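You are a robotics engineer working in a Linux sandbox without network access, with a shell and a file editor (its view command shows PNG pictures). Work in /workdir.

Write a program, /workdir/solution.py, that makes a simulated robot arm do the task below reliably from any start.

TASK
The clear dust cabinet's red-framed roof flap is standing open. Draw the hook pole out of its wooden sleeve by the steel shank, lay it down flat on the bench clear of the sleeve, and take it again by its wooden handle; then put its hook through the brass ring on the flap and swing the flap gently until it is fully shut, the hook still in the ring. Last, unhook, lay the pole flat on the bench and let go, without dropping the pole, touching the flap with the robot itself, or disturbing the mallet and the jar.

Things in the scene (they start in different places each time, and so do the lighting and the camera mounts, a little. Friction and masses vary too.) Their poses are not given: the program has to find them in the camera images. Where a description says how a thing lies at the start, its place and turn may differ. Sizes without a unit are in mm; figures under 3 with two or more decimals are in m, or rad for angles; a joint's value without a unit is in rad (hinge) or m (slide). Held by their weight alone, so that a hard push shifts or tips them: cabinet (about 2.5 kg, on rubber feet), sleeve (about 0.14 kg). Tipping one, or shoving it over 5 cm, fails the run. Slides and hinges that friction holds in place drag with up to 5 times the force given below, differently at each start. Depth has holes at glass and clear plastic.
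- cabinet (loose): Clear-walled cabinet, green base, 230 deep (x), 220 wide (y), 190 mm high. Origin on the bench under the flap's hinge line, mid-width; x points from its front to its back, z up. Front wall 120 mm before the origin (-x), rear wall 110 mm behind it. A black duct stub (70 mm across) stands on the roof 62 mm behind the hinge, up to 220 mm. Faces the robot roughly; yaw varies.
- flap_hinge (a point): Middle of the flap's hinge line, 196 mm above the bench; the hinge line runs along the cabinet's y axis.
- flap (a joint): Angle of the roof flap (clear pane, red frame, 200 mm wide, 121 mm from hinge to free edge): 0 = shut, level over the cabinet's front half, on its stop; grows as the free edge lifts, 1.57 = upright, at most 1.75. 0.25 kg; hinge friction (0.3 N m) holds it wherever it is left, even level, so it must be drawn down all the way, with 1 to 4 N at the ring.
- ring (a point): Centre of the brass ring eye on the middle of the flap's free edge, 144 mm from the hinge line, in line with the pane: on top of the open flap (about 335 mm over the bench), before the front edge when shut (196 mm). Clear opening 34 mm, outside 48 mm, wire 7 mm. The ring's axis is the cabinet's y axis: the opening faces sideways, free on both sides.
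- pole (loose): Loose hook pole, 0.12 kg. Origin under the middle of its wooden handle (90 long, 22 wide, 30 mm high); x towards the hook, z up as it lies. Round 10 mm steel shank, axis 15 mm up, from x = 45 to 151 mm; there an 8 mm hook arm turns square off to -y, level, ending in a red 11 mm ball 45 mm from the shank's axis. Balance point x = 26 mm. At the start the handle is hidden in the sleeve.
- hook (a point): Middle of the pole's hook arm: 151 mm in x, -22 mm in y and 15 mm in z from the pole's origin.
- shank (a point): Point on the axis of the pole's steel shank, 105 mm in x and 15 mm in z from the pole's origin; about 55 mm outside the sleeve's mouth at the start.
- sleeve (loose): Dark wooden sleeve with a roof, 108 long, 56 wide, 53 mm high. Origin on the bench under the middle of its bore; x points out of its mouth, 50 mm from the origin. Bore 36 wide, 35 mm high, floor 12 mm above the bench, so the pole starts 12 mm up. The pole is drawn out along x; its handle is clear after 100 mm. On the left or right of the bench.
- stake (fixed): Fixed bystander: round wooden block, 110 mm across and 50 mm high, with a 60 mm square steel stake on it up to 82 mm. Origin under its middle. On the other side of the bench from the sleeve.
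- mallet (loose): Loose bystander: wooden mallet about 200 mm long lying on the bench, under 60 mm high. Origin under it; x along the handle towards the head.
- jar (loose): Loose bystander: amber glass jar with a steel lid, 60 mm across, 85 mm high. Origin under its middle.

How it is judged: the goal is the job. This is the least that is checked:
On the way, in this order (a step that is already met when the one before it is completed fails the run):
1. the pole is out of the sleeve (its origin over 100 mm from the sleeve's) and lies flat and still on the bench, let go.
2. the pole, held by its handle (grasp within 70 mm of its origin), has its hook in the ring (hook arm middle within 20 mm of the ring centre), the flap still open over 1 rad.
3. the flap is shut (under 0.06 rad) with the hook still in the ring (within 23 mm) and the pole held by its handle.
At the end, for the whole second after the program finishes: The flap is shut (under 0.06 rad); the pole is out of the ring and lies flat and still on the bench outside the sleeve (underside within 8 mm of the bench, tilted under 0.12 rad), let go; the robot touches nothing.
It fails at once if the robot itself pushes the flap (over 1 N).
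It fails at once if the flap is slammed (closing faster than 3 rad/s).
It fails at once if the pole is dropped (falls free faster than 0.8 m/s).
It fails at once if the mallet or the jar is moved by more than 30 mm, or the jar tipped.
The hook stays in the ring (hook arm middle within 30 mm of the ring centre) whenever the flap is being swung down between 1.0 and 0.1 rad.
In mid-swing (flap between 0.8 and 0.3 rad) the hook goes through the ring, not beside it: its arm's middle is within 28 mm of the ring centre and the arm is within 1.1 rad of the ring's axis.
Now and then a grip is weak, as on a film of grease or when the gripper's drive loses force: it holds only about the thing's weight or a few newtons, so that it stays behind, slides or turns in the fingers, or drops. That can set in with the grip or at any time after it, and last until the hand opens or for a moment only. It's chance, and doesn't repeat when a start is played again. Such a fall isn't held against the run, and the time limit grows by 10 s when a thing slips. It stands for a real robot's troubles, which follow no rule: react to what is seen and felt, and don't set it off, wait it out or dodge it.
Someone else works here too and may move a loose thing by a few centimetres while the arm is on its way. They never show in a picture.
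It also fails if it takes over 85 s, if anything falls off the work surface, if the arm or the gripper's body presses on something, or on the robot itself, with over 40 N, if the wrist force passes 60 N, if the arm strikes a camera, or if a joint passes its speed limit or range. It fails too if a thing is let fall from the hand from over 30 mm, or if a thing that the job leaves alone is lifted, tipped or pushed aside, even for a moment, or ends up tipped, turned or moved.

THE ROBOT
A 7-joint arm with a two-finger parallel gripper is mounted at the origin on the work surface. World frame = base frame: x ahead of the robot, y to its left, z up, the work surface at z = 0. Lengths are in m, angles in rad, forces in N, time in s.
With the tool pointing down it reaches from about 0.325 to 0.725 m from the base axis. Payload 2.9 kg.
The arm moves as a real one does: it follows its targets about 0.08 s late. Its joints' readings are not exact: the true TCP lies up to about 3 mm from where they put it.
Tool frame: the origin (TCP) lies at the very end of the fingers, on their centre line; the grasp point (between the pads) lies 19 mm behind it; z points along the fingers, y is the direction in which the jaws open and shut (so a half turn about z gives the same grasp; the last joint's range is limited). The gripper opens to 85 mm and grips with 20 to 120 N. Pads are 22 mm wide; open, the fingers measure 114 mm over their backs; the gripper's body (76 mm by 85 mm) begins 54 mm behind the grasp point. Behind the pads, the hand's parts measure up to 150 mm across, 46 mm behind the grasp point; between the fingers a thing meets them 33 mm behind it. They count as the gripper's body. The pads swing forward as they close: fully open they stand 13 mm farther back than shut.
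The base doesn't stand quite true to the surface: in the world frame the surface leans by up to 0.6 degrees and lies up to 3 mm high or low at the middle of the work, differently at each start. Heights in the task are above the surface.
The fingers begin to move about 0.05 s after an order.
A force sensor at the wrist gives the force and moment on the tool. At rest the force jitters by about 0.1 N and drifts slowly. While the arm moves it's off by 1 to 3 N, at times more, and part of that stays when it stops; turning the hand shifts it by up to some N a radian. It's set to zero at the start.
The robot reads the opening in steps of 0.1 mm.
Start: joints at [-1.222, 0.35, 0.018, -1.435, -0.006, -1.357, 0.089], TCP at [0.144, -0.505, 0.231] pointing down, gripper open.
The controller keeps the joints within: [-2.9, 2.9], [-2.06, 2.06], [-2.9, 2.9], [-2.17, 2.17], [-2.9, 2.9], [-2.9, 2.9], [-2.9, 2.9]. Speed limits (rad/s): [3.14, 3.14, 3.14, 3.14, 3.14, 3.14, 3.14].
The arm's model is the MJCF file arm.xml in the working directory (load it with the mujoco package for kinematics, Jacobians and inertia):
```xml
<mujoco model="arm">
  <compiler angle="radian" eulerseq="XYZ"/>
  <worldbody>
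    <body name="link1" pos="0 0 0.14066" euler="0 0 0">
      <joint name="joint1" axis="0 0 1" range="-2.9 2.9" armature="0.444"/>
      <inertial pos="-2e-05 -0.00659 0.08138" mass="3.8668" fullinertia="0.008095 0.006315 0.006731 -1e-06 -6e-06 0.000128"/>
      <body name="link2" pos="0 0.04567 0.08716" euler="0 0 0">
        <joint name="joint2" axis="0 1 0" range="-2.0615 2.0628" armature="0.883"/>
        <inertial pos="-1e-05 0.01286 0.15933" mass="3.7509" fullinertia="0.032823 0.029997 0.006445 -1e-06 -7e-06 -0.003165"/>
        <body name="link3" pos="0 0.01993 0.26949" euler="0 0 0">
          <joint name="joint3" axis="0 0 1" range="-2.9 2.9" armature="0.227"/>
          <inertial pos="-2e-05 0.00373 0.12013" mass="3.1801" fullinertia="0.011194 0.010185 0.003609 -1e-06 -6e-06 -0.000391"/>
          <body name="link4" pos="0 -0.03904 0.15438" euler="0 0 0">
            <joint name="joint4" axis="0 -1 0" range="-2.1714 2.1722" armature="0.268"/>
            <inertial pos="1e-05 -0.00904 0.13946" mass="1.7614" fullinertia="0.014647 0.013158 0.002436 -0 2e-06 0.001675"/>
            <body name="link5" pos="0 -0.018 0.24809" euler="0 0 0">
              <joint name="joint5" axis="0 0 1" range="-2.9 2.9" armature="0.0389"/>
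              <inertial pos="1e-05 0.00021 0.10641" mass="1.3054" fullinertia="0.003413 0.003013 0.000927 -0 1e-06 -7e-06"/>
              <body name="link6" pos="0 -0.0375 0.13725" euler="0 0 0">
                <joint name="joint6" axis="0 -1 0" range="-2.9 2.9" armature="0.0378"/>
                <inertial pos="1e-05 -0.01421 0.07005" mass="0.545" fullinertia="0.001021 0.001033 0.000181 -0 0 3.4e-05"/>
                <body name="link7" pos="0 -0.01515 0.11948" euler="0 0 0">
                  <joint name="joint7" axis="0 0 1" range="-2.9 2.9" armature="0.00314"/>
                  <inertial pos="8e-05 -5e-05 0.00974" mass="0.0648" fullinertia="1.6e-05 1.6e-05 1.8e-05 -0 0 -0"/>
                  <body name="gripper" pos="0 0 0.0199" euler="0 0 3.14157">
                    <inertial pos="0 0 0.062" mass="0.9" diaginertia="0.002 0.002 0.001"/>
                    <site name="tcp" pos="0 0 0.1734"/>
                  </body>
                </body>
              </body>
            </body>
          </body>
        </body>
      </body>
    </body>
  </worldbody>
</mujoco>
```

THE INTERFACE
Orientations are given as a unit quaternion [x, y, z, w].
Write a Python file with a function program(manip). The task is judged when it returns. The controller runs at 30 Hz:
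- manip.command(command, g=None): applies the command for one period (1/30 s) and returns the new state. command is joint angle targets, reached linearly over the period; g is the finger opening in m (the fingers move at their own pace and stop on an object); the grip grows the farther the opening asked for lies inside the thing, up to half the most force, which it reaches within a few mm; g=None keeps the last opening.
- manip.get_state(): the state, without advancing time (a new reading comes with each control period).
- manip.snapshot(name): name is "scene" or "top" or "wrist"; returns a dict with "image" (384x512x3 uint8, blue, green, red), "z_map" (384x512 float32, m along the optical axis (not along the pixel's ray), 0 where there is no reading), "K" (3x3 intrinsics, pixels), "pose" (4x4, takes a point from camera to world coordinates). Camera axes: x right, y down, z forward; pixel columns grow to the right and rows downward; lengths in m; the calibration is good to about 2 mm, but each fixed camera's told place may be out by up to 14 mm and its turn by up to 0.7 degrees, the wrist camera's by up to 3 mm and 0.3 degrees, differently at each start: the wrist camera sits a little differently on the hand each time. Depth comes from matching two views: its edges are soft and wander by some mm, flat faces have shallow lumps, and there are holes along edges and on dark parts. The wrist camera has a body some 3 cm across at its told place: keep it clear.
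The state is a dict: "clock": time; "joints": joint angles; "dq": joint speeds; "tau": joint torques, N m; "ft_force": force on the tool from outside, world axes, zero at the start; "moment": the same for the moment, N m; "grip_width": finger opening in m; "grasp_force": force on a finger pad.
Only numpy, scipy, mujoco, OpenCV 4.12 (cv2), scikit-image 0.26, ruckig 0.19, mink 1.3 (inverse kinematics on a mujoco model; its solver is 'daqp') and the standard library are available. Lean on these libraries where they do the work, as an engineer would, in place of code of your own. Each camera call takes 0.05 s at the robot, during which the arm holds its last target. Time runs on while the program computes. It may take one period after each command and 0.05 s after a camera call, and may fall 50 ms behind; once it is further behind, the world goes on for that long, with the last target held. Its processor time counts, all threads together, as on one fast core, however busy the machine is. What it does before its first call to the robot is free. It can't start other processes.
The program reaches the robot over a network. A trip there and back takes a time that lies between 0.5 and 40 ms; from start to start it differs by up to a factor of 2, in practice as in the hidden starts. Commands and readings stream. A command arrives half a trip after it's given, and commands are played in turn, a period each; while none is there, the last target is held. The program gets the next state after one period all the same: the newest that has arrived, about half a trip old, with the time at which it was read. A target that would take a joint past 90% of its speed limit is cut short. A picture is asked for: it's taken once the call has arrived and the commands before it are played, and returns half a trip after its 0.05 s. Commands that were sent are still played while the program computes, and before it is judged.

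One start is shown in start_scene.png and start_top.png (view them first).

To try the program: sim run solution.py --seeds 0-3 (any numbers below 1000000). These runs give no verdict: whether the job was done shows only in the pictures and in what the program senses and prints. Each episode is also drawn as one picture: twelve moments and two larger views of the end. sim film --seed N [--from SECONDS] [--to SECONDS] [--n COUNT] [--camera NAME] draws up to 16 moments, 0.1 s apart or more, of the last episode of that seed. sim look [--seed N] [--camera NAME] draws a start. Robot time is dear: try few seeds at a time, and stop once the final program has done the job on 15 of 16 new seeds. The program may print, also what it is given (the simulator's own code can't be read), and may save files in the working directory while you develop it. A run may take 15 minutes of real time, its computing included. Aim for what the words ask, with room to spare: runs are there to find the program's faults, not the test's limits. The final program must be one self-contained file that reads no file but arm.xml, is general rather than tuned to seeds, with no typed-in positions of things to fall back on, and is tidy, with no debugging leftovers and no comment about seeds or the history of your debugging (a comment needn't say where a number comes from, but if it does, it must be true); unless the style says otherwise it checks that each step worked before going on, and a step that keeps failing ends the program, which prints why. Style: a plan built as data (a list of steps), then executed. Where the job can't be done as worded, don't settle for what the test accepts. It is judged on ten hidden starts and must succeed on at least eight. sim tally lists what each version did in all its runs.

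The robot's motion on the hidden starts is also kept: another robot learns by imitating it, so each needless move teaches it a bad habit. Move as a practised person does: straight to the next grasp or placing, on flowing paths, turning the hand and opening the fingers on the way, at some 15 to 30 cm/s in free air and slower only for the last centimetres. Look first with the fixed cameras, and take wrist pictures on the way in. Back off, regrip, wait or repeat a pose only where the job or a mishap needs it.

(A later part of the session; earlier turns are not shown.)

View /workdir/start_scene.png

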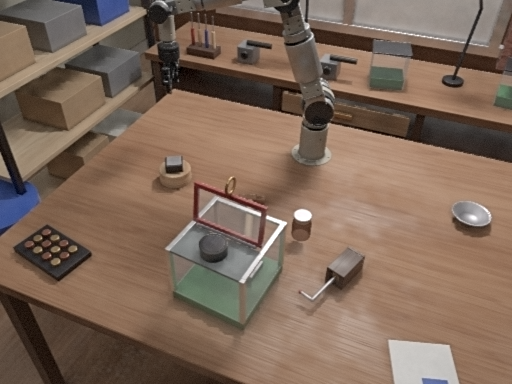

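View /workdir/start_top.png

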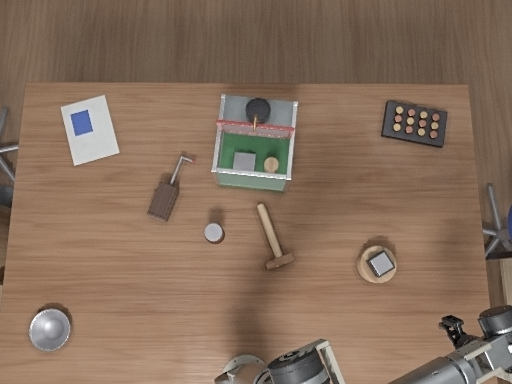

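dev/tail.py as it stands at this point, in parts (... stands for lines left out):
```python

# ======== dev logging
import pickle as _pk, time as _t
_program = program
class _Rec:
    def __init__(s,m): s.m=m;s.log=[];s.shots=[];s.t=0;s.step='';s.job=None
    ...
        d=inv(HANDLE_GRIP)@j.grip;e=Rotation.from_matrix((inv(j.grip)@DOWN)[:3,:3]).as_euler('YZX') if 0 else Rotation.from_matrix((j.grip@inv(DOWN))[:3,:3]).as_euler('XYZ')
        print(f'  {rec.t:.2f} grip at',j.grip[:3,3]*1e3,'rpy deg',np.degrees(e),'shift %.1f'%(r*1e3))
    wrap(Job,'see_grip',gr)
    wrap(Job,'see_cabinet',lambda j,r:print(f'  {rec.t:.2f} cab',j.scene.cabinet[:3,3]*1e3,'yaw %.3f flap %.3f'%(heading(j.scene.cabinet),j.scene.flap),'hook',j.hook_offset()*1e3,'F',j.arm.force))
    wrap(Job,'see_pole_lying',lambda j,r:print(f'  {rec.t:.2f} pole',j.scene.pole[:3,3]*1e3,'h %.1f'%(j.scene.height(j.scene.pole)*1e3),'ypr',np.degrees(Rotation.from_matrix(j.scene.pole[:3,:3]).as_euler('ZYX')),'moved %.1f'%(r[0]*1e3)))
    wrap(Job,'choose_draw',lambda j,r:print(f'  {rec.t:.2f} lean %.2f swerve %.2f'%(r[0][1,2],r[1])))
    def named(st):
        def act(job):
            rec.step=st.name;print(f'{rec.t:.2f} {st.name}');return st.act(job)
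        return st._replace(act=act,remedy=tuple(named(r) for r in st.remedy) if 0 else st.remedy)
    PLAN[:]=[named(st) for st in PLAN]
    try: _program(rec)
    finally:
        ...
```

```bash
cd /workdir; python - <<'E'
s=open('solution.py').read()
def rep(a,b,new):
    global s
    i=s.index(a);j=s.index(b,i) if b else len(s);s=s[:i]+new+s[j:]
def sub(a,b):
    global s
    assert a in s,a
    s=s.replace(a,b)
rep('"""Shut the dust','from collections','''"""Shut the dust cabinet's roof flap with the hook pole.

The job is the list PLAN at the end of this file. Every step checks its result and raises Mishap if
it did not work. The list RECOVERY then brings things to a known state, and PLAN is gone through
again, leaving out the steps that are no longer needed.

The top camera gives the layout, and wrist pictures taken on the way in give the exact poses. The
handle is taken with the fingers slanted towards the hook, so that the wrist camera has the hook and
the ring in one picture. Poses are 4x4 matrices in the world frame; units are m, rad, N and s.
"""
''')
rep('BUMP_FORCE =','AXIS_HEIGHT,','''BUMP_FORCE = 14.0       # in free air, this force means that the hand has run into something
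WORK_FORCE = 30.0       # the same while the hook works the flap
FIRM_GRIP = 25.0        # pad force below which the grip counts as weak
OPENING = 0.042
SLANT, MAX_SLANT = 0.68, 0.85       # of the fingers on the handle; beyond the second the hand meets the bench
MAX_TRIES = 4

''')
sub('SHUT = 0.025 ','SHUT = 0.030 ')
sub('''def raised(frame''','''def slant_of(grip):
    """How far the fingers point from straight down towards the hook."""
    return np.arctan2(grip[0, 2], -grip[2, 2])


def raised(frame''')
sub('''HOOK = pose(HOOK_X, HOOK_Y, AXIS_HEIGHT)
''','''HOOK = pose(HOOK_X, HOOK_Y, AXIS_HEIGHT)
CORNER = pose(HOOK_X, 0, AXIS_HEIGHT)       # where the hook arm leaves the shank
PADS = pose(z=-0.013)                       # about which a slipping pole turns, in the tool's frame
''')
sub('grip_on_axis(0.030, 0.005, SLANT)','grip_on_axis(0.031, 0.005, SLANT)')
sub('''    def behind(self''','''    def on_thin_things(self, points):
        """Those of the points that lie on something narrower than the handle, such as the shank."""
        depth = cv2.medianBlur(self.depth, 3)
        p = local(self.camera, points) @ self.K.T
        size = int(0.017 * self.K[0, 0] / np.median(p[:, 2])) | 1
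        relief = cv2.morphologyEx(depth, cv2.MORPH_BLACKHAT, np.ones((size, size), np.uint8))
        columns, rows = np.rint(p[:, :2] / p[:, 2:]).astype(int).T
        return points[relief[rows, columns] > 0.008]

    def behind(self''')
sub('''def fit_pole(''','''def pole_guesses(steel, rolls):
    """Pole poses with the hook's corner at one of the points and the shank through another."""
    steel = thinned(steel, 60) - (0, 0, 0.004)
    along = steel[:, None] - steel
    length = np.linalg.norm(along, axis=-1)
    first, second = np.nonzero((length > 0.05) & (length < 0.105))
    x, y, z = along[first, second].T
    axes = pose(*steel[first].T, yaw=np.arctan2(y, x), pitch=np.arctan2(-z, np.hypot(x, y)))
    return (axes[:, None] @ (pose(roll=np.array(rolls)) @ inv(CORNER))).reshape(-1, 4, 4)


def fit_pole(''')
sub('''    confirmed, contradicted = pole_evidence(picture, guesses)
''','''    if len(guesses) == 0:
        return None
    confirmed, contradicted = pole_evidence(picture, guesses)
''')
rep('def fit_cabinet','def blobs','''def fit_cabinet(points, cabinet, angle, tolerance):
    """The cabinet's pose and the flap's angle, refined from a guess; None if they don't fit the points."""
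    points = points[(points[:, 2] > 0.175) & (np.linalg.norm(points - cabinet[:3, 3] - (0, 0, 0.22), axis=1) < 0.24)]
    points = thinned(points, 450)
    if len(points) < 60:
        return None

    def share_on(cabinet, angle):
        return np.mean(np.abs(to_cabinet(points, cabinet, angle)) < 2.5 * tolerance)

    for scale in (tolerance,) if share_on(cabinet, angle) > 0.8 else (0.015, tolerance):
        change = fit_shape(lambda c: to_cabinet(points, cabinet @ pose(*c[:4]), angle + c[4]),
                           (1, 1, 1, 0.1, 0.1), scale)
        cabinet, angle = cabinet @ pose(*change[:4]), angle + change[4]
    return (cabinet, angle) if share_on(cabinet, angle) > 0.75 else None


''')
sub('''    def overview(self''','''    def pole_in_sleeve(self):
        handle = local(self.sleeve, place(self.pole, [(x, 0, AXIS_HEIGHT) for x in (TAIL_X - 0.004, 0)]))
        return to_sleeve(handle).min() < -0.001 and abs(np.sin(heading(self.pole) - heading(self.sleeve))) < 0.5

    def pole_roll(self):
        return np.arctan2(self.pole[2, 1], self.pole[2, 2])

    def pole_flat(self):
        return self.pole[2, 2] > np.cos(0.08) and self.height(self.pole) < 0.005

    def overview(self''')
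rep('    def step(self, force_limit','    def start(','''    def step(self):
        """One period, with an eye on the force and the grip."""
        self.tick()
        if np.linalg.norm(self.force) > self.force_limit:
            self.freeze()
            raise Mishap("the hand met an unexpected force")
        if self.held_width is not None and self.state["grip_width"] < self.held_width - 0.005:
            raise Mishap("the pole slipped out of the fingers")
        if self.expect_firm and self.state["grasp_force"] < FIRM_GRIP:
            raise Mishap("the grip went weak")

''')
sub('''        self.rest_force = self.force = np.zeros(3)
''','''        self.expect_firm = False
        self.force, self.force_limit = np.zeros(3), BUMP_FORCE
''')
sub('def play(self, until=0.0, force_limit=BUMP_FORCE):','def play(self, until=0.0):')
sub('self.step(force_limit)','self.step()')
rep('        self.grip = None        #','    def body(','''        self.held_by = None     # "shank" or "handle"
        self.grip = None        # the tool's pose in the pole's frame
        self.must_regrip = False
        self.swerve = 0.0       # of the draw
        self.spot = None        # where the pole is to be laid
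        self.at_ring = False
        self.shut = False

''')
sub('def choose_spot(self, near):','def choose_spot(self, near, grip):')
rep('    def choose_spot','    def wrist_view','''    def choose_spot(self, near, grip):
        """The nearest free place to lay the pole with this grip, at which its handle can also be taken."""
        scene = self.scene
        x, y, yaw = (values.ravel() for values in np.meshgrid(
            near[0, 3] + spread(0.7, 0.025), near[1, 3] + spread(0.7, 0.025), heading(near) + spread(3.0, 0.2)))
        askew = np.abs(yaw - np.arctan2(y, x) - 0.1)
        keep = (np.hypot(x, y) > 0.56) & (np.hypot(x, y) < 0.72) & (x > 0.2) & (askew < 0.6)
        spots = scene.on_bench(x[keep], y[keep], yaw[keep])
        cost = distance(spots @ grip, near @ grip) + 0.06 * np.abs(yaw[keep] - heading(near)) + 0.2 * askew[keep] ** 2
        spots = spots[np.argsort(cost)]
        for margin in (MARGIN, 0.5 * MARGIN):
            for batch in np.array_split(spots, max(1, len(spots) // 60)):
                footprint = place(batch, POLE_SPHERES[:, :3])
                batch = batch[(scene.clearance(footprint, POLE_SPHERES[:, 3]) > margin - 0.01)
                              & (to_sleeve(local(scene.sleeve, footprint)).min(axis=1) > 0.022)
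                              & (scene.bench_tree.query(footprint[..., :2])[0].max(axis=1) < 0.03)]
                for spot in batch[np.minimum(self.hand_clearance(batch @ grip),
                                             self.hand_clearance(batch @ HANDLE_GRIP)) > margin]:
                    tools = [spot @ grip, raised(spot @ HANDLE_GRIP, 0.05), spot @ HANDLE_GRIP]
                    if self.arm_clearance(tools).min() > margin:
                        return spot
        raise Mishap("there is no free place to lay the pole")

''')
sub('self.hand_clearance(tools, self.grip))','self.hand_clearance(tools, self.grip if self.held_by else None))')
rep('    def see_pole_lying','    def hook_offset','''    def see_pole_lying(self):
        """Measure the bench, the pole and the sleeve round it; returns how far off the pole was."""
        scene, guess = self.scene, self.scene.pole
        picture, _, points = self.wrist_view()
        scene.plane = fit_plane(points)
        heights = height_over(scene.plane, points)
        points = points[(heights > 0.006) & (heights < 0.12)]
        pole = fit_pole(picture, points, guess[None])
        if pole is None and len(points):
            steel = picture.on_thin_things(points)
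            steel = steel[(to_cabinet(steel, scene.cabinet, scene.flap) > 0.01)
                          & (np.linalg.norm(steel - (guess @ CORNER)[:3, 3], axis=1) < 0.3)]
            pole = fit_pole(picture, points, pole_guesses(steel, [0.0]))
            if pole is None:
                pole = fit_pole(picture, points, pole_guesses(steel, spread(3.0, np.pi / 8)))
        if pole is None:
            raise Mishap("the pole is not where it was last seen")
        scene.pole, level = pole, scene.levelled(pole)
        p = local(level, points)
        roof = p[(np.abs(p - (-0.02, 0, SLEEVE_HEIGHT)) < (0.09, 0.03, 0.004)).all(axis=1)]
        if len(roof) > 100 and np.ptp(roof[:, 1]) > 0.03:
            scene.sleeve = level @ pose(np.percentile(roof[:, 0], 99.5) + 0.002 - MOUTH_X)
        return distance(pole @ CORNER, guess @ CORNER) + 0.05 * np.linalg.norm(turn(guess, pole))

    def see_grip(self, view):
        """Measure how the pole sits in the hand; returns how far its hook has shifted."""
        picture, tool, points = view
        points = points[height_over(self.scene.plane, points) > 0.006]
        guess = tool @ inv(self.grip)
        pole = fit_pole(picture, points, guess[None])
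        if pole is None:
            slides = pose_grid(x=spread(0.07, 0.005), z=spread(0.016, 0.004))
            pivot = tool @ PADS @ DOWN
            turned = pivot @ pose(pitch=spread(1.8, 0.04)) @ inv(pivot) @ guess
            pole = fit_pole(picture, points, (turned[:, None] @ slides).reshape(-1, 4, 4))
        if pole is None:
            raise Mishap("the pole is not seen in the hand")
        self.grip, self.scene.pole = inv(pole) @ tool, pole
        return distance(pole @ HOOK, guess @ HOOK)

    def see_hooking(self):
        """Measure the pole and the flap in one picture; returns how far the hook has shifted in the hand."""
        scene, view = self.scene, self.wrist_view()
        shift = self.see_grip(view)
        self.arm.tick()
        points = thinned(view[2][view[2][:, 2] > 0.175], 2000)
        found = fit_cabinet(points[to_pole(local(scene.pole, points)) > 0.008], scene.cabinet, scene.flap, 0.002)
        if found is None:
            raise Mishap("the cabinet is not where it was last seen")
        scene.cabinet, scene.flap = found
        return shift

    def grip_usable(self):
        """Whether the pole is still held well enough by the middle of its handle to work with."""
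        pads = (self.grip @ PADS)[:3, 3]
        return -0.015 < pads[0] < 0.045 and 0.008 < pads[2] < 0.034 and -0.3 < slant_of(self.grip) - SLANT < 0.25

''')
rep('    def hook_at','    def review','''    def hook_at(self, point, angle, grip=None):
        """Tool pose with the hook at a point and its arm along the ring's axis, for that flap angle."""
        hook = self.scene.cabinet @ pose(pitch=pole_dip(angle))
        hook[..., :3, 3] = point[..., :3, 3]
        return hook @ inv(HOOK) @ (self.grip if grip is None else grip)

    def pulling(self, angle):
        """Tool pose that draws the flap to an angle.

        Near upright the hook bears on the ring low down, so that the pull also presses the cabinet
        onto its feet, and a stiff hinge doesn't tip it.
        """
        inward = np.interp(angle, (0.8, 1.3), (0.0, 0.008))
        ahead = np.sqrt(RING_PLAY ** 2 - inward ** 2)
        return self.hook_at(self.scene.ring(angle) @ pose(x=inward, z=-ahead), angle)

''')
sub('''class Job:''','''def pole_dip(angle):
    """The pole's pitch at a flap angle: it dips as the flap comes down, which keeps the wrist in reach."""
    return np.interp(angle, (0.0, 1.5), (0.7, 0.0))


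class Job:''')
rep('    def review','# ---------------------------------------------------------------- steps','''    def overview(self, camera):
        """What a fixed camera sees, apart from the robot's hand."""
        points = self.scene.overview(self.arm.look(camera))
        raised_points = points[points[:, 2] > 0.012]
        hand = cKDTree(place(self.arm.target, self.body()[:, :3]))
        return raised_points[np.isinf(hand.query(raised_points, distance_upper_bound=0.07)[0])]

    def review(self):
        """See with the top camera whether anything has been moved."""
        scene, points = self.scene, self.overview("top")
        near = points[to_cabinet(points, scene.cabinet, scene.flap) < 0.05]
        scene.cabinet, scene.flap = fit_cabinet(near, scene.cabinet, scene.flap, 0.006) or (scene.cabinet, scene.flap)
        scene.add_bystanders(points)

    def close_on(self, part, width):
        """Close the fingers, and look round while they travel."""
        arm = self.arm
        arm.opening = 0.0
        arm.settle(2)
        self.review()
        for _ in range(20):
            before = arm.state["grip_width"]
            arm.tick()
            if before - arm.state["grip_width"] < 0.0003 and arm.state["grasp_force"] > FIRM_GRIP:
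                break
        if abs(arm.state["grip_width"] - width) > 0.004:
            raise Mishap(f"the fingers did not close on the {part}")
        if arm.state["grasp_force"] < FIRM_GRIP:
            raise Mishap(f"the grip on the {part} is weak")
        arm.held_width, arm.expect_firm = arm.state["grip_width"], True
        self.held_by, self.grip = part, inv(self.scene.pole) @ arm.goal

    def forget_grip(self):
        self.held_by = self.arm.held_width = self.spot = None
        self.must_regrip = self.at_ring = self.arm.expect_firm = False
        self.arm.force_limit = BUMP_FORCE

    def let_go(self):
        """Open the fingers a little, and fully once they have risen clear of the bench."""
        arm = self.arm
        arm.opening = min(arm.state["grip_width"] + 0.014, OPENING)
        self.forget_grip()
        for _ in range(20):
            arm.tick()
            if arm.state["grip_width"] > arm.opening - 0.005:
                break
        arm.move(raised(arm.goal, 0.035), NEAR_SPEED, overlap=1.0)
        arm.opening = OPENING


''')
rep('# ---------------------------------------------------------------- steps',None,'''# ---------------------------------------------------------------- steps

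def survey(job):
    scene = job.scene
    points = scene.overview(job.arm.look("top"))
    found = fit_cabinet(points, spot_cabinet(points), 1.5, 0.006)
    if found is None:
        raise Mishap("the cabinet can't be made out")
    scene.cabinet, scene.flap = found
    scene.sleeve = spot_sleeve(points[to_cabinet(points, *found) > 0.01])
    scene.pole = raised(scene.sleeve, BORE_FLOOR)
    scene.bench_tree = cKDTree(thinned(points[points[:, 2] < 0.04, :2], 12000))
    scene.add_bystanders(points)


def take_shank(job):
    arm, scene = job.arm, job.scene
    grip, job.swerve = job.choose_draw()
    if distance(arm.goal, scene.pole @ grip) > 0.15:
        arm.move(job.route(raised(scene.pole @ grip, 0.12)), FREE_SPEED, overlap=0.7)
        told = scene.sleeve
        job.see_pole_lying()
        arm.tick()
        if distance(scene.sleeve, told) < 0.028 and not scene.top_offset.any():
            scene.shift((scene.sleeve - told)[:3, 3] * (1, 1, 0))
        else:
            grip, job.swerve = job.choose_draw()
    for _ in range(MAX_TRIES):
        arm.move(raised(scene.pole @ grip, 0.045), NEAR_SPEED, overlap=0.8)
        if job.see_pole_lying() < 0.01:
            break
        grip, job.swerve = job.choose_draw()
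    else:
        raise Mishap("the pole does not stay in one place")
    arm.move(scene.pole @ grip, FINE_SPEED)
    job.close_on("shank", SHANK_WIDTH)


def draw_out(job):
    path = job.draw_path(job.swerve)
    job.spot = job.choose_spot(path[-1], job.grip)
    job.arm.move(path @ job.grip, 0.12, overlap=0.8)
    if job.see_grip(job.wrist_view()) > 0.008:
        job.must_regrip = True
        raise Mishap("the pole slipped in the draw")
    job.scene.pole = path[-1]


def touchdown(spot, grip):
    """The pole's pose when it meets the bench: flat, or hook first if it droops in the fingers."""
    droop = max(slant_of(grip) - MAX_SLANT, 0.0)
    return raised(spot, 0.001 - min(0.009, 0.1 * droop)) @ CORNER @ pose(pitch=droop) @ inv(CORNER), droop


def lay_down(job):
    arm, scene = job.arm, job.scene
    pole = arm.goal @ inv(job.grip)
    if job.spot is None:
        job.spot = job.choose_spot(pole, HANDLE_GRIP if job.held_by == "handle" else job.grip)
    spot = job.spot
    if distance(pole, spot) < 0.12 and not job.must_regrip:
        arm.move(job.route(raised(spot @ job.grip, 0.012)), NEAR_SPEED, overlap=1.0)
    else:
        hover = 0.15 if job.must_regrip and scene.height(pole) > 0.1 else 0.04
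        arm.move(job.route(raised(touchdown(spot, job.grip)[0] @ job.grip, hover)), FREE_SPEED, overlap=0.7)
        view = job.wrist_view()
        scene.plane = fit_plane(view[2])
        job.see_grip(view)
        spot = scene.levelled(spot)
    pole, droop = touchdown(spot, job.grip)
    arm.expect_firm = False
    arm.move(pole @ job.grip, FINE_SPEED)
    if droop:
        pitched = spot @ CORNER @ pose(pitch=droop * np.linspace(0.9, 0, 10)) @ inv(CORNER)
        tools = np.tile(arm.goal, (10, 1, 1))
        tools[:, :3, 3] += (pitched @ job.grip @ PADS - arm.goal @ PADS)[:, :3, 3]
        tools[:, 2, 3] = np.maximum(tools[:, 2, 3], spot[2, 3] + 0.014)
        arm.force_limit = WORK_FORCE
        arm.move(tools, FINE_SPEED)
    arm.settle(2)
    scene.pole = spot
    job.let_go()


def turn_over(job):
    """Roll a pole that has fallen on its side or its back onto its next face, hook over the top."""
    arm, scene = job.arm, job.scene
    for _ in range(MAX_TRIES):
        roll = scene.pole_roll() - (2 * np.pi if scene.pole_roll() > 2.4 else 0)
        change = np.clip(-roll, -1.15, 1.15)
        upright = scene.pole @ CORNER @ pose(roll=-roll) @ inv(CORNER)
        tool = upright @ grip_on_axis(0.075, 0.004, lean=-0.3 * change)
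        arm.opening = 0.026
        arm.move(job.route(raised(tool, 0.06)), FREE_SPEED, overlap=0.3)
        if job.see_pole_lying() < 0.006:
            break
    arm.move(tool, FINE_SPEED)
    job.close_on("shank", SHANK_WIDTH)
    rolled = CORNER @ pose(roll=roll + change) @ inv(CORNER) @ job.grip
    spot = job.choose_spot(upright, rolled)
    arm.move(raised(arm.goal, 0.05), NEAR_SPEED, overlap=1.0)
    arm.move(job.route(raised(spot @ rolled, 0.05)), FREE_SPEED, overlap=0.7)
    arm.move(raised(spot @ rolled, 0.007), FINE_SPEED)
    job.let_go()
    scene.pole = spot
    look_down_on(job, spot)


def take_handle(job):
    arm, scene = job.arm, job.scene
    for _ in range(MAX_TRIES):
        arm.move(job.route(raised(scene.levelled(scene.pole) @ HANDLE_GRIP, 0.04)), FREE_SPEED, overlap=0.6)
        off = job.see_pole_lying()
        if scene.pole_in_sleeve() or not scene.pole_flat():
            raise Mishap("the pole does not lie flat and clear of the sleeve")
        if off < 0.01:
            break
    else:
        raise Mishap("the pole does not stay in one place")
    arm.move(scene.levelled(scene.pole) @ HANDLE_GRIP, FINE_SPEED)
    job.close_on("handle", HANDLE_WIDTH)


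def hook_ring(job):
    arm, scene = job.arm, job.scene

    def check_grip():
        if job.see_hooking() > 0.008 or not job.grip_usable():
            job.must_regrip = True
            raise Mishap("the pole has shifted in the fingers")

    if scene.height(arm.goal) < 0.05:
        arm.move(raised(arm.goal, 0.05), FREE_SPEED, overlap=1.0)
    before_ring = scene.ring() @ pose(pitch=pole_dip(scene.flap) - scene.flap) @ pose(-0.055, BESIDE_RING + 0.008, 0.03)
    arm.move(job.route(job.hook_at(before_ring, scene.flap)), FREE_SPEED, overlap=0.7)
    check_grip()
    ring = scene.ring()
    if (inv(ring) @ arm.goal @ inv(job.grip) @ HOOK)[1, 3] < BESIDE_RING - 0.012:
        raise Mishap("the ring is farther to the left than expected")
    arm.move(job.hook_at(ring @ pose(y=BESIDE_RING), scene.flap), NEAR_SPEED, overlap=0.5)
    check_grip()
    if distance(ring, scene.ring()) > 0.008:
        raise Mishap("the cabinet has been moved")
    job.at_ring = True
    arm.move(job.hook_at(scene.ring(), scene.flap), FINE_SPEED, overlap=0.3)
    check_grip()
    if np.linalg.norm(job.hook_offset()) > 0.014:
        raise Mishap("the hook did not go into the ring")


def swing_shut(job):
    """Draw the flap down in stages that flow into each other, each aimed by a new picture."""
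    arm, scene = job.arm, job.scene
    arm.force_limit = WORK_FORCE
    slack_force, angle, usual_drag = arm.force, scene.flap, 0.0

    def drag():
        return (arm.force - slack_force) @ scene.ring()[:3, 2]

    ends = [end for end in (angle - 0.16, 0.95, 0.45) if 0.2 < end < angle - 0.15] + [0.03]
    for end in ends:
        if end > angle - 0.15 and end != ends[-1]:
            continue
        first = end == ends[0]
        arm.start(job.pulling(np.linspace(angle, end, 7)[1:]), FINE_SPEED if first else 0.11)
        span, drags = arm.time_left(), []
        while arm.time_left() > arm.strokes[-1].braking_time * (0.5 if first else 1.0):
            arm.step()
            scene.flap = np.interp(arm.time_left() + 0.1, (0, span), (end, angle))
            drags.append(drag())
            if usual_drag > 3.5 and max(drags[-3:]) < 0.3 * usual_drag:
                raise Mishap("the flap's drag has vanished")
        usual_drag, angle = np.median(drags[-8:]), end
        if end != ends[-1]:
            shift = job.see_hooking()
            if not job.grip_usable() or shift > 0.005 and usual_drag < 4.5:
                raise Mishap("the pole is slipping in the fingers")
            if np.linalg.norm(job.hook_offset()) > 0.022:
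                raise Mishap("the hook has left the ring")
    arm.start(job.pulling(-0.07), 0.02)
    while arm.strokes and drag() < usual_drag + 4.0:
        arm.step()
    arm.freeze()
    scene.flap = 0.0
    job.see_hooking()
    if scene.flap > SHUT or np.linalg.norm(job.hook_offset()) > 0.022:
        raise Mishap("the flap is not quite shut")
    job.shut = True


def unhook(job):
    arm, scene = job.arm, job.scene
    ring = scene.ring()
    job.spot = job.choose_spot(scene.pole, HANDLE_GRIP)
    arm.expect_firm = False
    arm.move(job.hook_at(ring, scene.flap), FINE_SPEED, overlap=0.6)
    arm.force_limit = BUMP_FORCE
    arm.move(job.hook_at(ring @ pose(y=BESIDE_RING), scene.flap), NEAR_SPEED, overlap=0.6)
    away = ring @ pose(pitch=pole_dip(scene.flap) - scene.flap) @ pose(-0.035, BESIDE_RING + 0.008)
    arm.move(job.hook_at(away, scene.flap), FREE_SPEED, overlap=1.0)
    job.at_ring = False


def withdraw(job):
    arm, scene = job.arm, job.scene
    arm.move(raised(arm.goal, 0.05), NEAR_SPEED)
    job.see_pole_lying()
    job.review()
    job.shut = scene.flap < 0.15
    if not job.shut:
        raise Mishap("the flap is open again")
    if scene.pole_in_sleeve() or not scene.pole_flat():
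        raise Mishap("the pole does not lie flat and clear of the sleeve")


# ---------------------------------------------------------------- steps after a mishap

def examine_grip(job):
    """Find out whether the pole is still in the hand, and whether the grip can be trusted."""
    arm, scene = job.arm, job.scene
    arm.expect_firm = False
    known_grip, scene.pole = job.grip, arm.goal @ inv(job.grip)
    if arm.state["grip_width"] < arm.held_width - 0.005:
        job.forget_grip()
        return
    shift = job.see_hooking() if job.at_ring else job.see_grip(job.wrist_view())
    if arm.state["grasp_force"] < FIRM_GRIP:
        job.must_regrip = True
    if job.held_by == "shank":
        job.must_regrip |= shift > 0.005 or scene.pole_in_sleeve()
    elif job.at_ring and np.linalg.norm(job.hook_offset()) < 0.02:
        job.must_regrip |= pushed_back(job) or not job.grip_usable()
    else:
        job.must_regrip |= shift > 0.008 or not job.grip_usable()
    arm.expect_firm = not job.must_regrip


def pushed_back(job):
    """Use the ring to push a slipped pole back to its balance point; True if the grip let it slide."""
    arm, scene = job.arm, job.scene
    balanced = pose(y=job.grip[1, 3]) @ HANDLE_GRIP
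    if np.linalg.norm((inv(job.grip) @ HOOK - inv(balanced) @ HOOK)[:3, 3]) < 0.005:
        return False
    arm.force_limit = BUMP_FORCE
    arm.move(job.hook_at(scene.ring() @ pose(z=0.8 * RING_PLAY), scene.flap, balanced), FINE_SPEED)
    arm.settle()
    return job.see_hooking() > 0.003


def look_down_on(job, pole):
    """Measure the pole from well above where it is thought to be."""
    arm, scene = job.arm, job.scene
    x, y = (pole @ pose(0.04))[:2, 3]
    views = pose_grid(x=spread(0.12, 0.04), y=spread(0.12, 0.04), z=[0.15, 0.22, 0.3])
    views = scene.on_bench(x, y, np.arctan2(y, x)) @ views[np.argsort(distance(views, pose(z=0.1)))] @ DOWN
    for view in views[job.hand_clearance(views) > MARGIN]:
        if job.arm_clearance([view])[0] > MARGIN:
            arm.move(job.route(view), FREE_SPEED)
            job.see_pole_lying()
            return
    raise Mishap("the wrist camera can't get a view of the pole")


def find_pole(job):
    """Look for a new low thing with the fixed cameras, then closely, there or where the pole was last."""
    arm, scene = job.arm, job.scene
    job.let_go()
    arm.play()
    for camera in ("top", "scene"):
        points = scene.strangers(job.overview(camera))
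        points = points[(points[:, 2] < 0.07) & (scene.bystander_tree.query(points)[0] > 0.025)]
        found = [middle for middle, length, width in map(outline, blobs(points)) if 0.06 < length < 0.24 and width < 0.09]
        if found and not scene.pole_in_sleeve():
            scene.pole = min(found, key=lambda middle: distance(middle, scene.pole)) @ pose(-0.04)
            break
    look_down_on(job, scene.pole)


# ---------------------------------------------------------------- the plan

def lies_badly(job):
    return not (job.held_by or job.scene.pole_in_sleeve() or job.scene.pole_flat())


Step = namedtuple("Step", "name act needed")

PLAN = [
    Step("survey the bench", survey, lambda job: job.scene.pole is None),
    Step("take the pole by its shank", take_shank, lambda job: not job.held_by and job.scene.pole_in_sleeve()),
    Step("draw the pole out", draw_out, lambda job: job.held_by == "shank" and job.scene.pole_in_sleeve()),
    Step("lay the pole on the bench", lay_down, lambda job: job.held_by == "shank"),
    Step("take the pole by its handle", take_handle, lambda job: not job.held_by and not job.shut),
    Step("put the hook through the ring", hook_ring, lambda job: not job.at_ring and not job.shut),
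    Step("swing the flap shut", swing_shut, lambda job: not job.shut),
    Step("unhook", unhook, lambda job: job.at_ring),
    Step("lay the pole down", lay_down, lambda job: job.held_by),
    Step("withdraw the hand", withdraw, lambda job: True),
]

RECOVERY = [
    Step("examine the grip", examine_grip, lambda job: job.held_by),
    Step("take the hook out of the ring", unhook,
         lambda job: job.at_ring and (job.must_regrip or np.linalg.norm(job.hook_offset()) > 0.02)),
    Step("lay the pole down to regrip", lay_down, lambda job: job.must_regrip and not job.scene.pole_in_sleeve()),
    Step("find the pole", find_pole, lambda job: job.scene.pole is not None and (job.must_regrip or not job.held_by)),
    Step("turn the pole over", turn_over, lambda job: job.scene.pole is not None and lies_badly(job)),
    Step("turn the pole over again", turn_over, lambda job: job.scene.pole is not None and lies_badly(job)),
]


def program(manip):
    job = Job(manip)
    steps, failures = list(PLAN), Counter()
    while steps:
        step = steps.pop(0)
        if not step.needed(job):
            continue
        try:
            step.act(job)
        except Mishap as mishap:
            job.arm.brake()
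            failures[step.name] += 1
            if failures[step.name] == MAX_TRIES:
                print(f"Giving up after {MAX_TRIES} tries to {step.name}: {mishap}.")
                return
            print(f"Could not {step.name}: {mishap}.")
            steps = RECOVERY + PLAN
    print("The flap is shut and the pole lies on the bench.")
''')
open('solution.py','w').write(s)

t=open('dev/tail.py').read()
t=t.replace("wrap(Job,'see_cabinet'","wrap(Job,'see_hooking'").replace("(r[0]*1e3)","(r*1e3)")
t=t.replace("return st._replace(act=act,remedy=tuple(named(r) for r in st.remedy) if 0 else st.remedy)","return st._replace(act=act)")
t=t.replace("    PLAN[:]=[named(st) for st in PLAN]","    PLAN[:]=[named(st) for st in PLAN];RECOVERY[:]=[named(st) for st in RECOVERY]")
t=t.replace("        key=int","      if _SAVE:\n        key=int").replace("_program = program","_program = program;_SAVE=True")
open('dev/tail.py','w').write(t)
E
cat > dev/mock.py <<'E'
"""Rough stand-in for the real cell, for testing recovery logic offline."""
import sys,re,io,contextlib,time,os
os.environ['OMP_NUM_THREADS']='1';os.environ['OPENBLAS_NUM_THREADS']='1'
import numpy as np,mujoco,cv2
cv2.setNumThreads(1)
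from scipy.spatial.transform import Rotation as Ro
def P(p=(0,0,0),yaw=0,pitch=0,roll=0):
    T=np.eye(4);T[:3,:3]=Ro.from_euler('ZYX',[yaw,pitch,roll]).as_matrix();T[:3,3]=p;return T
def box(p,h,e=''): return f'<geom type="box" pos="{p[0]} {p[1]} {p[2]}" size="{h[0]} {h[1]} {h[2]}" {e}/>'
def cap(a,b,r,e=''): return f'<geom type="capsule" fromto="{a[0]} {a[1]} {a[2]} {b[0]} {b[1]} {b[2]}" size="{r}" {e}/>'
def cyl(p,r,h,e=''): return f'<geom type="cylinder" pos="{p[0]} {p[1]} {p[2]}" size="{r} {h}" {e}/>'
def layout(r):
    while 1:
        cab=(r.uniform(.6,.73),r.uniform(-.09,.09),r.uniform(-.52,.52));side=r.choice([-1,1])
        sl=(r.uniform(.34,.52),side*r.uniform(.2,.42),r.uniform(-.42,.42));st=(r.uniform(.35,.5),-side*r.uniform(.22,.42))
        jar=(r.uniform(.39,.5),r.uniform(.07,.18));mal=(r.uniform(.36,.46),r.uniform(-.16,-.02),np.pi+r.uniform(-.5,.5))
        C=np.linalg.inv(P((*cab[:2],0),cab[2]))
        def dc(p): q=np.abs((C@[p[0],p[1],0,1])[:2]-[-.005,0])-[.115,.11];return np.linalg.norm(np.maximum(q,0))
        S=P((*sl[:2],0),sl[2]);pts=[(S@[x,y,0,1])[:2] for x,y in [(x,0) for x in np.arange(-.05,.27,.02)]+[(.26,-.025),(.15,-.025),(.2,-.025)]]
        M=P((*mal[:2],0),mal[2]);mp=[(M@[x,y,0,1])[:2] for x,y in [(x,0) for x in np.arange(-.1,.1,.02)]+[(.085,.04),(.085,-.04)]]
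        d=lambda A,B:min(np.linalg.norm(np.array(a)-b) for a in A for b in B)
        if min(map(dc,pts))>.03 and dc(jar)>.05 and dc(st)>.08 and min(map(dc,mp))>.035 and d(pts,[jar])>.078 and d(pts,mp)>.07 and d(mp,[jar])>.07 and d([st],mp+[jar])>.11: return cab,sl,st,jar,mal
class Fail(Exception): pass
class Mock:
    def __init__(s,seed,slip=None,shove=None,drag=None):
        r=s.r=np.random.default_rng(seed);cab,sl,st,jar,mal=layout(r);s.drag=r.uniform(1,4.2);s.drag=drag or s.drag
        x=open('arm.xml').read();R='contype="2" conaffinity="1" mass="0"'
        x=re.sub(r'(<body name="\w+")',r'\1 gravcomp="1"',x)
        def add(j,g):
            nonlocal x
            x=re.sub(f'(<joint name="joint{j}"[^>]*>)',lambda m:m.group(1)+g,x)
        add(2,cap((0,0,0),(0,.02,.27),.06,R));add(3,cap((0,0,0),(0,0,.15),.055,R));add(4,cap((0,-.018,0),(0,-.018,.24),.045,R));add(5,cap((0,0,0),(0,0,.13),.035,R))
        add(6,f'<geom type="cylinder" fromto="0 -.04 0 0 .103 0" size=".038" {R}/>'+cap((0,-.015,0),(0,-.015,.12),.027,R))
        g=cyl((0,0,.03),.04,.03,R)+box((0,0,.078),(.03,.04,.022),R)+box((.085,-.0223,.012),(.012,.012,.012),R+' name="cam"')
        for k,sg in enumerate((1,-1)):
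            g+=cap((0,sg*.055,.08),(0,sg*.035,.12),.009,R)
            g+=f'<body name="f{k}" pos="0 0 .1534" gravcomp="1"><joint name="f{k}" type="slide" axis="0 {sg} 0" range="0 .0425" damping="30" armature="1"/>'+box((0,sg*.0037,0),(.011,.0037,.0187),f'name="pad{k}" contype="2" conaffinity="1" mass=".03" priority="1" friction="1.0 .005" solref=".004 1" solimp=".95 .99 .001"')+box((0,sg*.009,-.03),(.013,.006,.011),R)+'</body>'
        x=x.replace('<site name="tcp" pos="0 0 0.1734"/>','<site name="tcp" pos="0 0 0.1734"/>'+g)
        def body(n,p,yaw,g,free=True): return f'<body name="{n}" pos="{p[0]} {p[1]} {p[2]}" euler="0 0 {yaw}">{"<freejoint/>" if free else ""}{g}</body>'
        Z='mass="0"';G='mass="0" group="1"'
        ring=''.join(cap((-.144+.0205*np.cos(a),0,.0205*np.sin(a)),(-.144+.0205*np.cos(a+np.pi/8),0,.0205*np.sin(a+np.pi/8)),.0035,Z+' friction=".35"') for a in np.arange(16)*np.pi/8)
        flap=f'<body name="flap" pos="0 0 .196"><joint name="flap" axis="0 1 0" range="0 1.75" frictionloss="{.3*s.drag}" armature=".002" solreffriction=".004 1" solimpfriction=".99 .999 .001" solreflimit=".005 1"/>'+box((-.0605,0,0),(.06,.099,.002),'mass=".25" group="1"')+box((-.115,0,0),(.006,.1,.005),Z)+box((-.006,0,0),(.006,.1,.005),Z)+box((-.06,.094,0),(.06,.006,.005),Z)+box((-.06,-.094,0),(.06,.006,.005),Z)+ring+'</body>'
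        cg='<inertial pos="0 0 .06" mass="2.5" diaginertia=".02 .02 .02"/>'+box((-.005,0,.015),(.115,.11,.015),'friction="1"')+box((.056,0,.187),(.054,.11,.003))+cyl((.062,0,.205),.035,.015)+box((-.114,0,.184),(.006,.11,.006))+box((-.116,0,.1),(.002,.108,.08),G)+box((.106,0,.1),(.002,.108,.08),G)
        for sg in (1,-1): cg+=box((-.005,sg*.104,.184),(.115,.006,.006))+box((-.005,sg*.106,.1),(.112,.002,.08),G)
        W='<geom name="bench" type="box" pos=".35 0 -.02" size=".58 .8 .02" friction=".5"/><geom type="plane" pos="0 0 -.75" size="5 5 1"/>'+cyl((0,0,.07),.05,.07,'contype="0" conaffinity="0"')
        W+=body('cab',(*cab[:2],0),cab[2],cg+flap)
        W+=body('sleeve',(*sl[:2],0),sl[2],box((-.004,0,.006),(.054,.028,.006),'mass=".05"')+box((-.004,0,.05),(.054,.028,.003),'mass=".03"')+box((-.004,.023,.03),(.054,.005,.017),'mass=".025"')+box((-.004,-.023,.03),(.054,.005,.017),'mass=".025"')+box((-.054,0,.03),(.004,.018,.017),'mass=".01"'))
        W+=body('pole',(*sl[:2],.012),sl[2],box((0,0,.015),(.045,.011,.015),'mass=".092"')+cap((.045,0,.015),(.151,0,.015),.005,'mass=".02"')+cap((.151,0,.015),(.151,-.045,.015),.004,'mass=".008" friction=".35"')+f'<geom type="sphere" pos=".151 -.045 .015" size=".0055" {Z}/>')
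        W+=body('stake',(*st,0),0,cyl((0,0,.025),.055,.025)+box((0,0,.066),(.03,.03,.016)),False)
        W+=body('jar',(*jar,0),0,cyl((0,0,.038),.03,.038,'mass=".2" group="1"')+cyl((0,0,.08),.03,.005,'mass=".02"'))
        W+=body('mallet',(*mal[:2],0),mal[2],box((-.015,0,.012),(.085,.011,.012),'mass=".08"')+box((.085,0,.016),(.015,.045,.016),'mass=".12"'))
        x=x.replace('</worldbody>',W+'</worldbody><actuator>'+''.join(f'<position joint="joint{i+1}" kp="{k}" kv="{k*.05}"/>' for i,k in enumerate((1500,2500,1200,1500,400,500,100)))+'<position joint="f0" kp="20000" forcerange="-60 60"/><position joint="f1" kp="20000" forcerange="-60 60"/></actuator><equality><joint joint1="f0" joint2="f1" solref=".004 1"/></equality>')
        x=x.replace('<worldbody>','<option timestep=".00166667" integrator="implicitfast" cone="elliptic" impratio="10" noslip_iterations="3"/><default><geom friction=".45" solref=".006 1"/></default><worldbody>')
        m=s.m=mujoco.MjModel.from_xml_string(x);d=s.d=mujoco.MjData(m)
        s.q=np.array([-1.222,.35,.018,-1.435,-.006,-1.357,.089]);d.qpos[:7]=s.q;d.qpos[7:9]=.0425;d.joint('flap').qpos=r.uniform(1.3,1.68);s.g=s.gc=.085;s.qf=s.q.copy()
        s.cams={'top':(P((.29,0,1.34))@P(yaw=-np.pi/2+r.uniform(-.1,.1))@P(roll=np.pi+.21),421.),'scene':(np.array([[-0.345,0.624,-0.7011,1.4541],[0.9386,0.2248,-0.2618,0.3364],[-0.0058,-0.7484,-0.6633,1.0614],[0,0,0,1]]),470.)}
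        s.cam=np.array([[0,-0.9533,-0.302,0.0768],[1,0,0,-0.0223],[0,-0.302,0.9533,-0.1429],[0,0,0,1]])
        u=lambda a:(lambda v:v/np.linalg.norm(v)*r.uniform(.4,1)*a)(r.normal(size=3))
        s.err={n:P(u(a),*u(b)) for n,a,b in (('top',.014,.012),('scene',.014,.012),('wrist',.003,.005))}
        s.robot={i for i in range(m.ngeom) if m.geom_contype[i]==2};s.pads=[m.geom('pad0').id,m.geom('pad1').id];s.bias=np.zeros(3)
        s.slip=slip;s.shove=shove;s.ngrip=0;s.tgrip=None;s.weak=False;s.stage=0;s.peak=0;s.notes=set();s.slipped=False;s.tilt=0;s.tw=0;s.still=0;s.frames=[]
        s.run(s.q,.1);s.t0=d.time;s.home={n:d.body(n).xpos.copy() for n in('jar','mallet','sleeve','cab')}
    def T(s,n): b=s.d.body(n);T=np.eye(4);T[:3,:3]=b.xmat.reshape(3,3);T[:3,3]=b.xpos;return T
    def tcp(s): T=np.eye(4);T[:3,:3]=s.d.site_xmat[0].reshape(3,3);T[:3,3]=s.d.site_xpos[0];return T
    def setweak(s,on):
        s.weak=on;kind,hold=s.slip['kind'],s.slip['hold'];s.slipped=True
        if kind=='grease': s.m.geom_friction[s.pads,0]=hold/120 if on else 1
        else: s.m.actuator_forcerange[7:9,0]=-hold/2 if on else -60
    def run(s,q,dt):
        m,d=s.m,s.d;n=round(dt/m.opt.timestep);q0=s.q.copy()
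        for i in range(n):
            s.qf+=(q0+(q-q0)*(i+1)/n-s.qf)*m.opt.timestep/.03;d.ctrl[:7]=s.qf
            s.gc+=np.clip(s.g-s.gc,-.15*m.opt.timestep,.15*m.opt.timestep);d.ctrl[7:9]=s.gc/2-(.001 if s.g==0 else 0);mujoco.mj_step(m,d)
        s.q=np.array(q);F=np.zeros(3);N=np.zeros(2);f=np.zeros(6);touch=False
        for i,c in enumerate(d.contact):
            a,b=c.geom1 in s.robot,c.geom2 in s.robot
            if a==b: continue
            mujoco.mj_contactForce(m,d,i,f);w=c.frame.reshape(3,3).T@f[:3];F+=w if b else -w;me,ot=(c.geom1,c.geom2) if a else (c.geom2,c.geom1);on=m.body(m.geom_bodyid[ot]).name;touch|=f[0]>0
            if on=='pole' and me in s.pads: N[s.pads.index(me)]+=f[0]
            elif f[0]>.3:
                s.notes.add(('pad' if me in s.pads else 'body')+'-'+on)
                if on=='flap' and f[0]>1: raise Fail('robot pushed flap')
        s.F=F;s.N=N.min();s.touch=touch;s.peak=max(s.peak,np.linalg.norm(F))
        if not hasattr(s,'home'): return
        t=d.time-s.t0;held=s.N>.2;pole=s.T('pole');ring=s.T('flap')@P((-.144,0,0));hd=np.linalg.norm((pole@[.151,-.022,.015,1]-ring[:,3]));fl=d.joint('flap').qpos[0];fv=d.joint('flap').qvel[0]
        if held and s.tgrip is None and s.g==0: s.tgrip=t;s.ngrip+=1
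        if s.g>0:
            s.tgrip=None
            if s.weak: s.setweak(False)
        if s.slip and not s.slipped and s.tgrip is not None and s.ngrip==s.slip['grip'] and t-s.tgrip>=s.slip['after']: s.setweak(True);s.tw=t
        if s.weak and t-s.tw>s.slip['dur']: s.setweak(False)
        if s.shove:
            n,dist,v,st=s.shove
            if s.stage>=st and not held*(n=='pole') and np.linalg.norm(s.tcp()[:3,3]-d.body(n).xpos-[0,0,.3*(n=='cab')])<dist:
                for b in ([n,'pole'] if n=='sleeve' else [n]):
                    a=m.jnt_qposadr[m.body(b).jntadr[0]];d.qpos[a:a+2]+=v[:2];d.qpos[a+3:a+7]=(Ro.from_euler('z',v[2])*Ro.from_quat(d.qpos[a+3:a+7],scalar_first=True)).as_quat(scalar_first=True)
                    if b in s.home: s.home[b][:2]+=v[:2]
                s.shove=None;s.notes.add('shoved');mujoco.mj_forward(m,d)
        flat=pole[2,2]>np.cos(.12) and abs(pole[2,3])<.008 and np.linalg.norm(pole[:3,3]-d.body('sleeve').xpos)>.1;s.flat=flat
        if s.stage==0 and flat and not touch: s.stage=1
        if s.stage==1 and held and hd<.02 and fl>1: s.stage=2
        if s.stage==2 and held and hd<.023 and fl<.06: s.stage=3
        s.tilt=max(s.tilt,np.arccos(min(1,s.T('cab')[2,2])))
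        if s.tilt>.2: raise Fail('cab tipped')
        if .1<fl<1 and fv<-.1 and hd>.03: raise Fail('swung unhooked')
        for n,l in (('jar',.01),('mallet',.01),('sleeve',.05),('cab',.05)):
            if np.linalg.norm(d.body(n).xpos-s.home[n])>l: raise Fail(n+' moved')
        if s.peak>60: raise Fail('force')
        if t>85+10*s.slipped: raise Fail('time')
    def get_state(s):
        d=s.d;s.bias+=-.05*s.bias+s.r.normal(size=3)*.25
        return dict(clock=d.time-s.t0,joints=d.qpos[:7].copy(),ft_force=s.F+s.bias+s.r.normal(size=3)*.5*min(1,5*abs(d.qvel[:7]).max()+.2),moment=np.zeros(3),grip_width=d.qpos[7]+d.qpos[8],grasp_force=s.N)
    def command(s,q,g=None):
        if abs(q-s.q).max()*30>2.8: s.notes.add('fast')
        if g is not None: s.g=g
        s.run(np.array(q),1/30);return s.get_state()
    def snapshot(s,n):
        T,f=(s.tcp()@s.cam,343.) if n=='wrist' else s.cams[n];told=T;T=T@s.err[n]
        v,u=np.mgrid[:384,:512];ray=np.stack([(u-256)/f,(v-192)/f,np.ones_like(u)],-1).reshape(-1,3);L=np.linalg.norm(ray,axis=1);V=np.ascontiguousarray((ray/L[:,None])@T[:3,:3].T)
        gid=np.zeros(len(V),np.int32);dist=np.zeros(len(V));mujoco.mj_multiRay(s.m,s.d,T[:3,3].copy(),V.ravel(),None,1,-1,gid,dist,None,len(V),10)
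        z=(dist/L).reshape(384,512).astype(np.float32);gid=gid.reshape(384,512);hole=(gid<0)|(s.m.geom_group[gid]==1)
        sm=lambda k:(lambda a:a/a.std())(cv2.GaussianBlur(s.r.normal(size=z.shape).astype(np.float32),(0,0),k))
        z=cv2.bilateralFilter(z,5,.02,1.5)+(sm(3)*.0015+sm(.6)*.0007)*np.clip(z,.4,2)**2;z[hole]=0
        z=cv2.remap(z,(u+sm(8)*.8).astype(np.float32),(v+sm(8)*.8).astype(np.float32),cv2.INTER_NEAREST);z[s.r.random(z.shape)<.005]=0
        s.run(s.q,.06);return dict(image=cv2.applyColorMap(np.clip(z*(500 if n=='wrist' else 150),0,255).astype(np.uint8),cv2.COLORMAP_TURBO),z_map=z,K=np.array([[f,0,256],[0,f,192],[0,0,1]]),pose=told)
def episode(a):
    seed,mode,save=a;r=np.random.default_rng(seed+777);slip=shove=None
    if mode.startswith('slip'):
        g=int(mode[4]);slip=dict(grip=g,kind=str(r.choice(['grease','drive'])),hold=round(float(r.choice([r.uniform(.9,1.6),r.uniform(1.6,4)])),1),after=round(float(r.choice([0,r.uniform(0,2 if g==1 else 11),r.uniform(0,2 if g==1 else 11)])),1),dur=float(r.choice([99,.4])))
    if mode=='shove':
        n,st=[('sleeve',0),('cab',1),('pole',1)][seed%3];an=r.uniform(0,6.28);l=r.uniform(.02,.04)
        shove=(n,r.uniform(.17,.35) if n!='pole' else 1,np.array([l*np.cos(an),l*np.sin(an),r.uniform(-.15,.15)]),st)
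    M=Mock(seed,slip,shove,float(mode[4:]) if mode.startswith('drag') else None);ns={};exec(compile(open('solution.py').read()+open('dev/tail.py').read(),'sol','exec'),ns);ns['_SAVE']=save;o=io.StringIO();res='ok'
    try:
        with contextlib.redirect_stdout(o): ns['program'](M)
        M.run(M.q,.5)
        if M.stage<3 or not M.flat or M.touch or M.d.joint('flap').qpos[0]>.06: res=f'FAIL end stage {M.stage} flat {M.flat} pole {M.T("pole")[:3,3].round(2)}'
    except Fail as e: res='FAIL '+str(e)
    except Exception as e:
        import traceback;res='FAIL CRASH '+traceback.format_exc()[-700:]
    mis=[l for l in o.getvalue().split('\n') if l.startswith(('Could','Giving'))]
    return f'{seed} {res} t={M.d.time:.1f} peak={M.peak:.0f} drag={M.drag:.1f} flap={M.d.joint("flap").qpos[0]:.3f} tilt={M.tilt:.3f} {sorted(M.notes)} {list(slip.values()) if slip else ""} {shove or ""}'+''.join('\n      '+l for l in mis[:5]),o.getvalue(),res=='ok'
if __name__=='__main__':
    from multiprocessing import Pool
    mode=sys.argv[1];a=[int(v) for v in sys.argv[2].split('-')]
    if len(a)==1: x=episode((a[0],mode,True));print(x[1]);print(x[0])
    else:
        n=0
        for x in Pool(4).imap(episode,[(i,mode,False) for i in range(a[0],a[1]+1)]):
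            n+=x[2]
            if len(sys.argv)<4 or not x[2]: print(x[0],flush=True)
        print(n,'of',a[1]-a[0]+1)
E
time python dev/mock.py plain 0
```

```text
0.00 survey the bench
0.00 take the pole by its shank
  0.00 lean -0.00 swerve 0.00
Could not take the pole by its shank: the pole is not where it was last seen.
2.48 find the pole
  4.30 pole [ 468.  -385.5   28.6] h 27.4 ypr [ 4.9  0.3 90. ] moved 99.0
4.30 take the pole by its shank
Could not take the pole by its shank: there is no room to draw the pole out.
4.30 find the pole
  5.75 pole [ 471.7 -385.2   27.7] h 26.6 ypr [ 5.1 -0.  90. ] moved 4.2
5.75 take the pole by its shank
Could not take the pole by its shank: there is no room to draw the pole out.
5.75 find the pole
  7.16 pole [ 471.5 -385.6   27.6] h 26.6 ypr [ 5.2 -0.1 90. ] moved 0.3
7.16 take the pole by its shank
Giving up after 4 tries to take the pole by its shank: there is no room to draw the pole out.
KEY 22227

0 FAIL end stage 0 flat False pole [ 0.5 -0.4  0. ] t=7.8 peak=0 drag=3.3 flap=1.367 tilt=0.000 []  
      Could not take the pole by its shank: the pole is not where it was last seen.
      Could not take the pole by its shank: there is no room to draw the pole out.
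      Could not take the pole by its shank: there is no room to draw the pole out.
      Giving up after 4 tries to take the pole by its shank: there is no room to draw the pole out.

real	0m5.064s
user	0m4.534s
sys	0m0.275s
```

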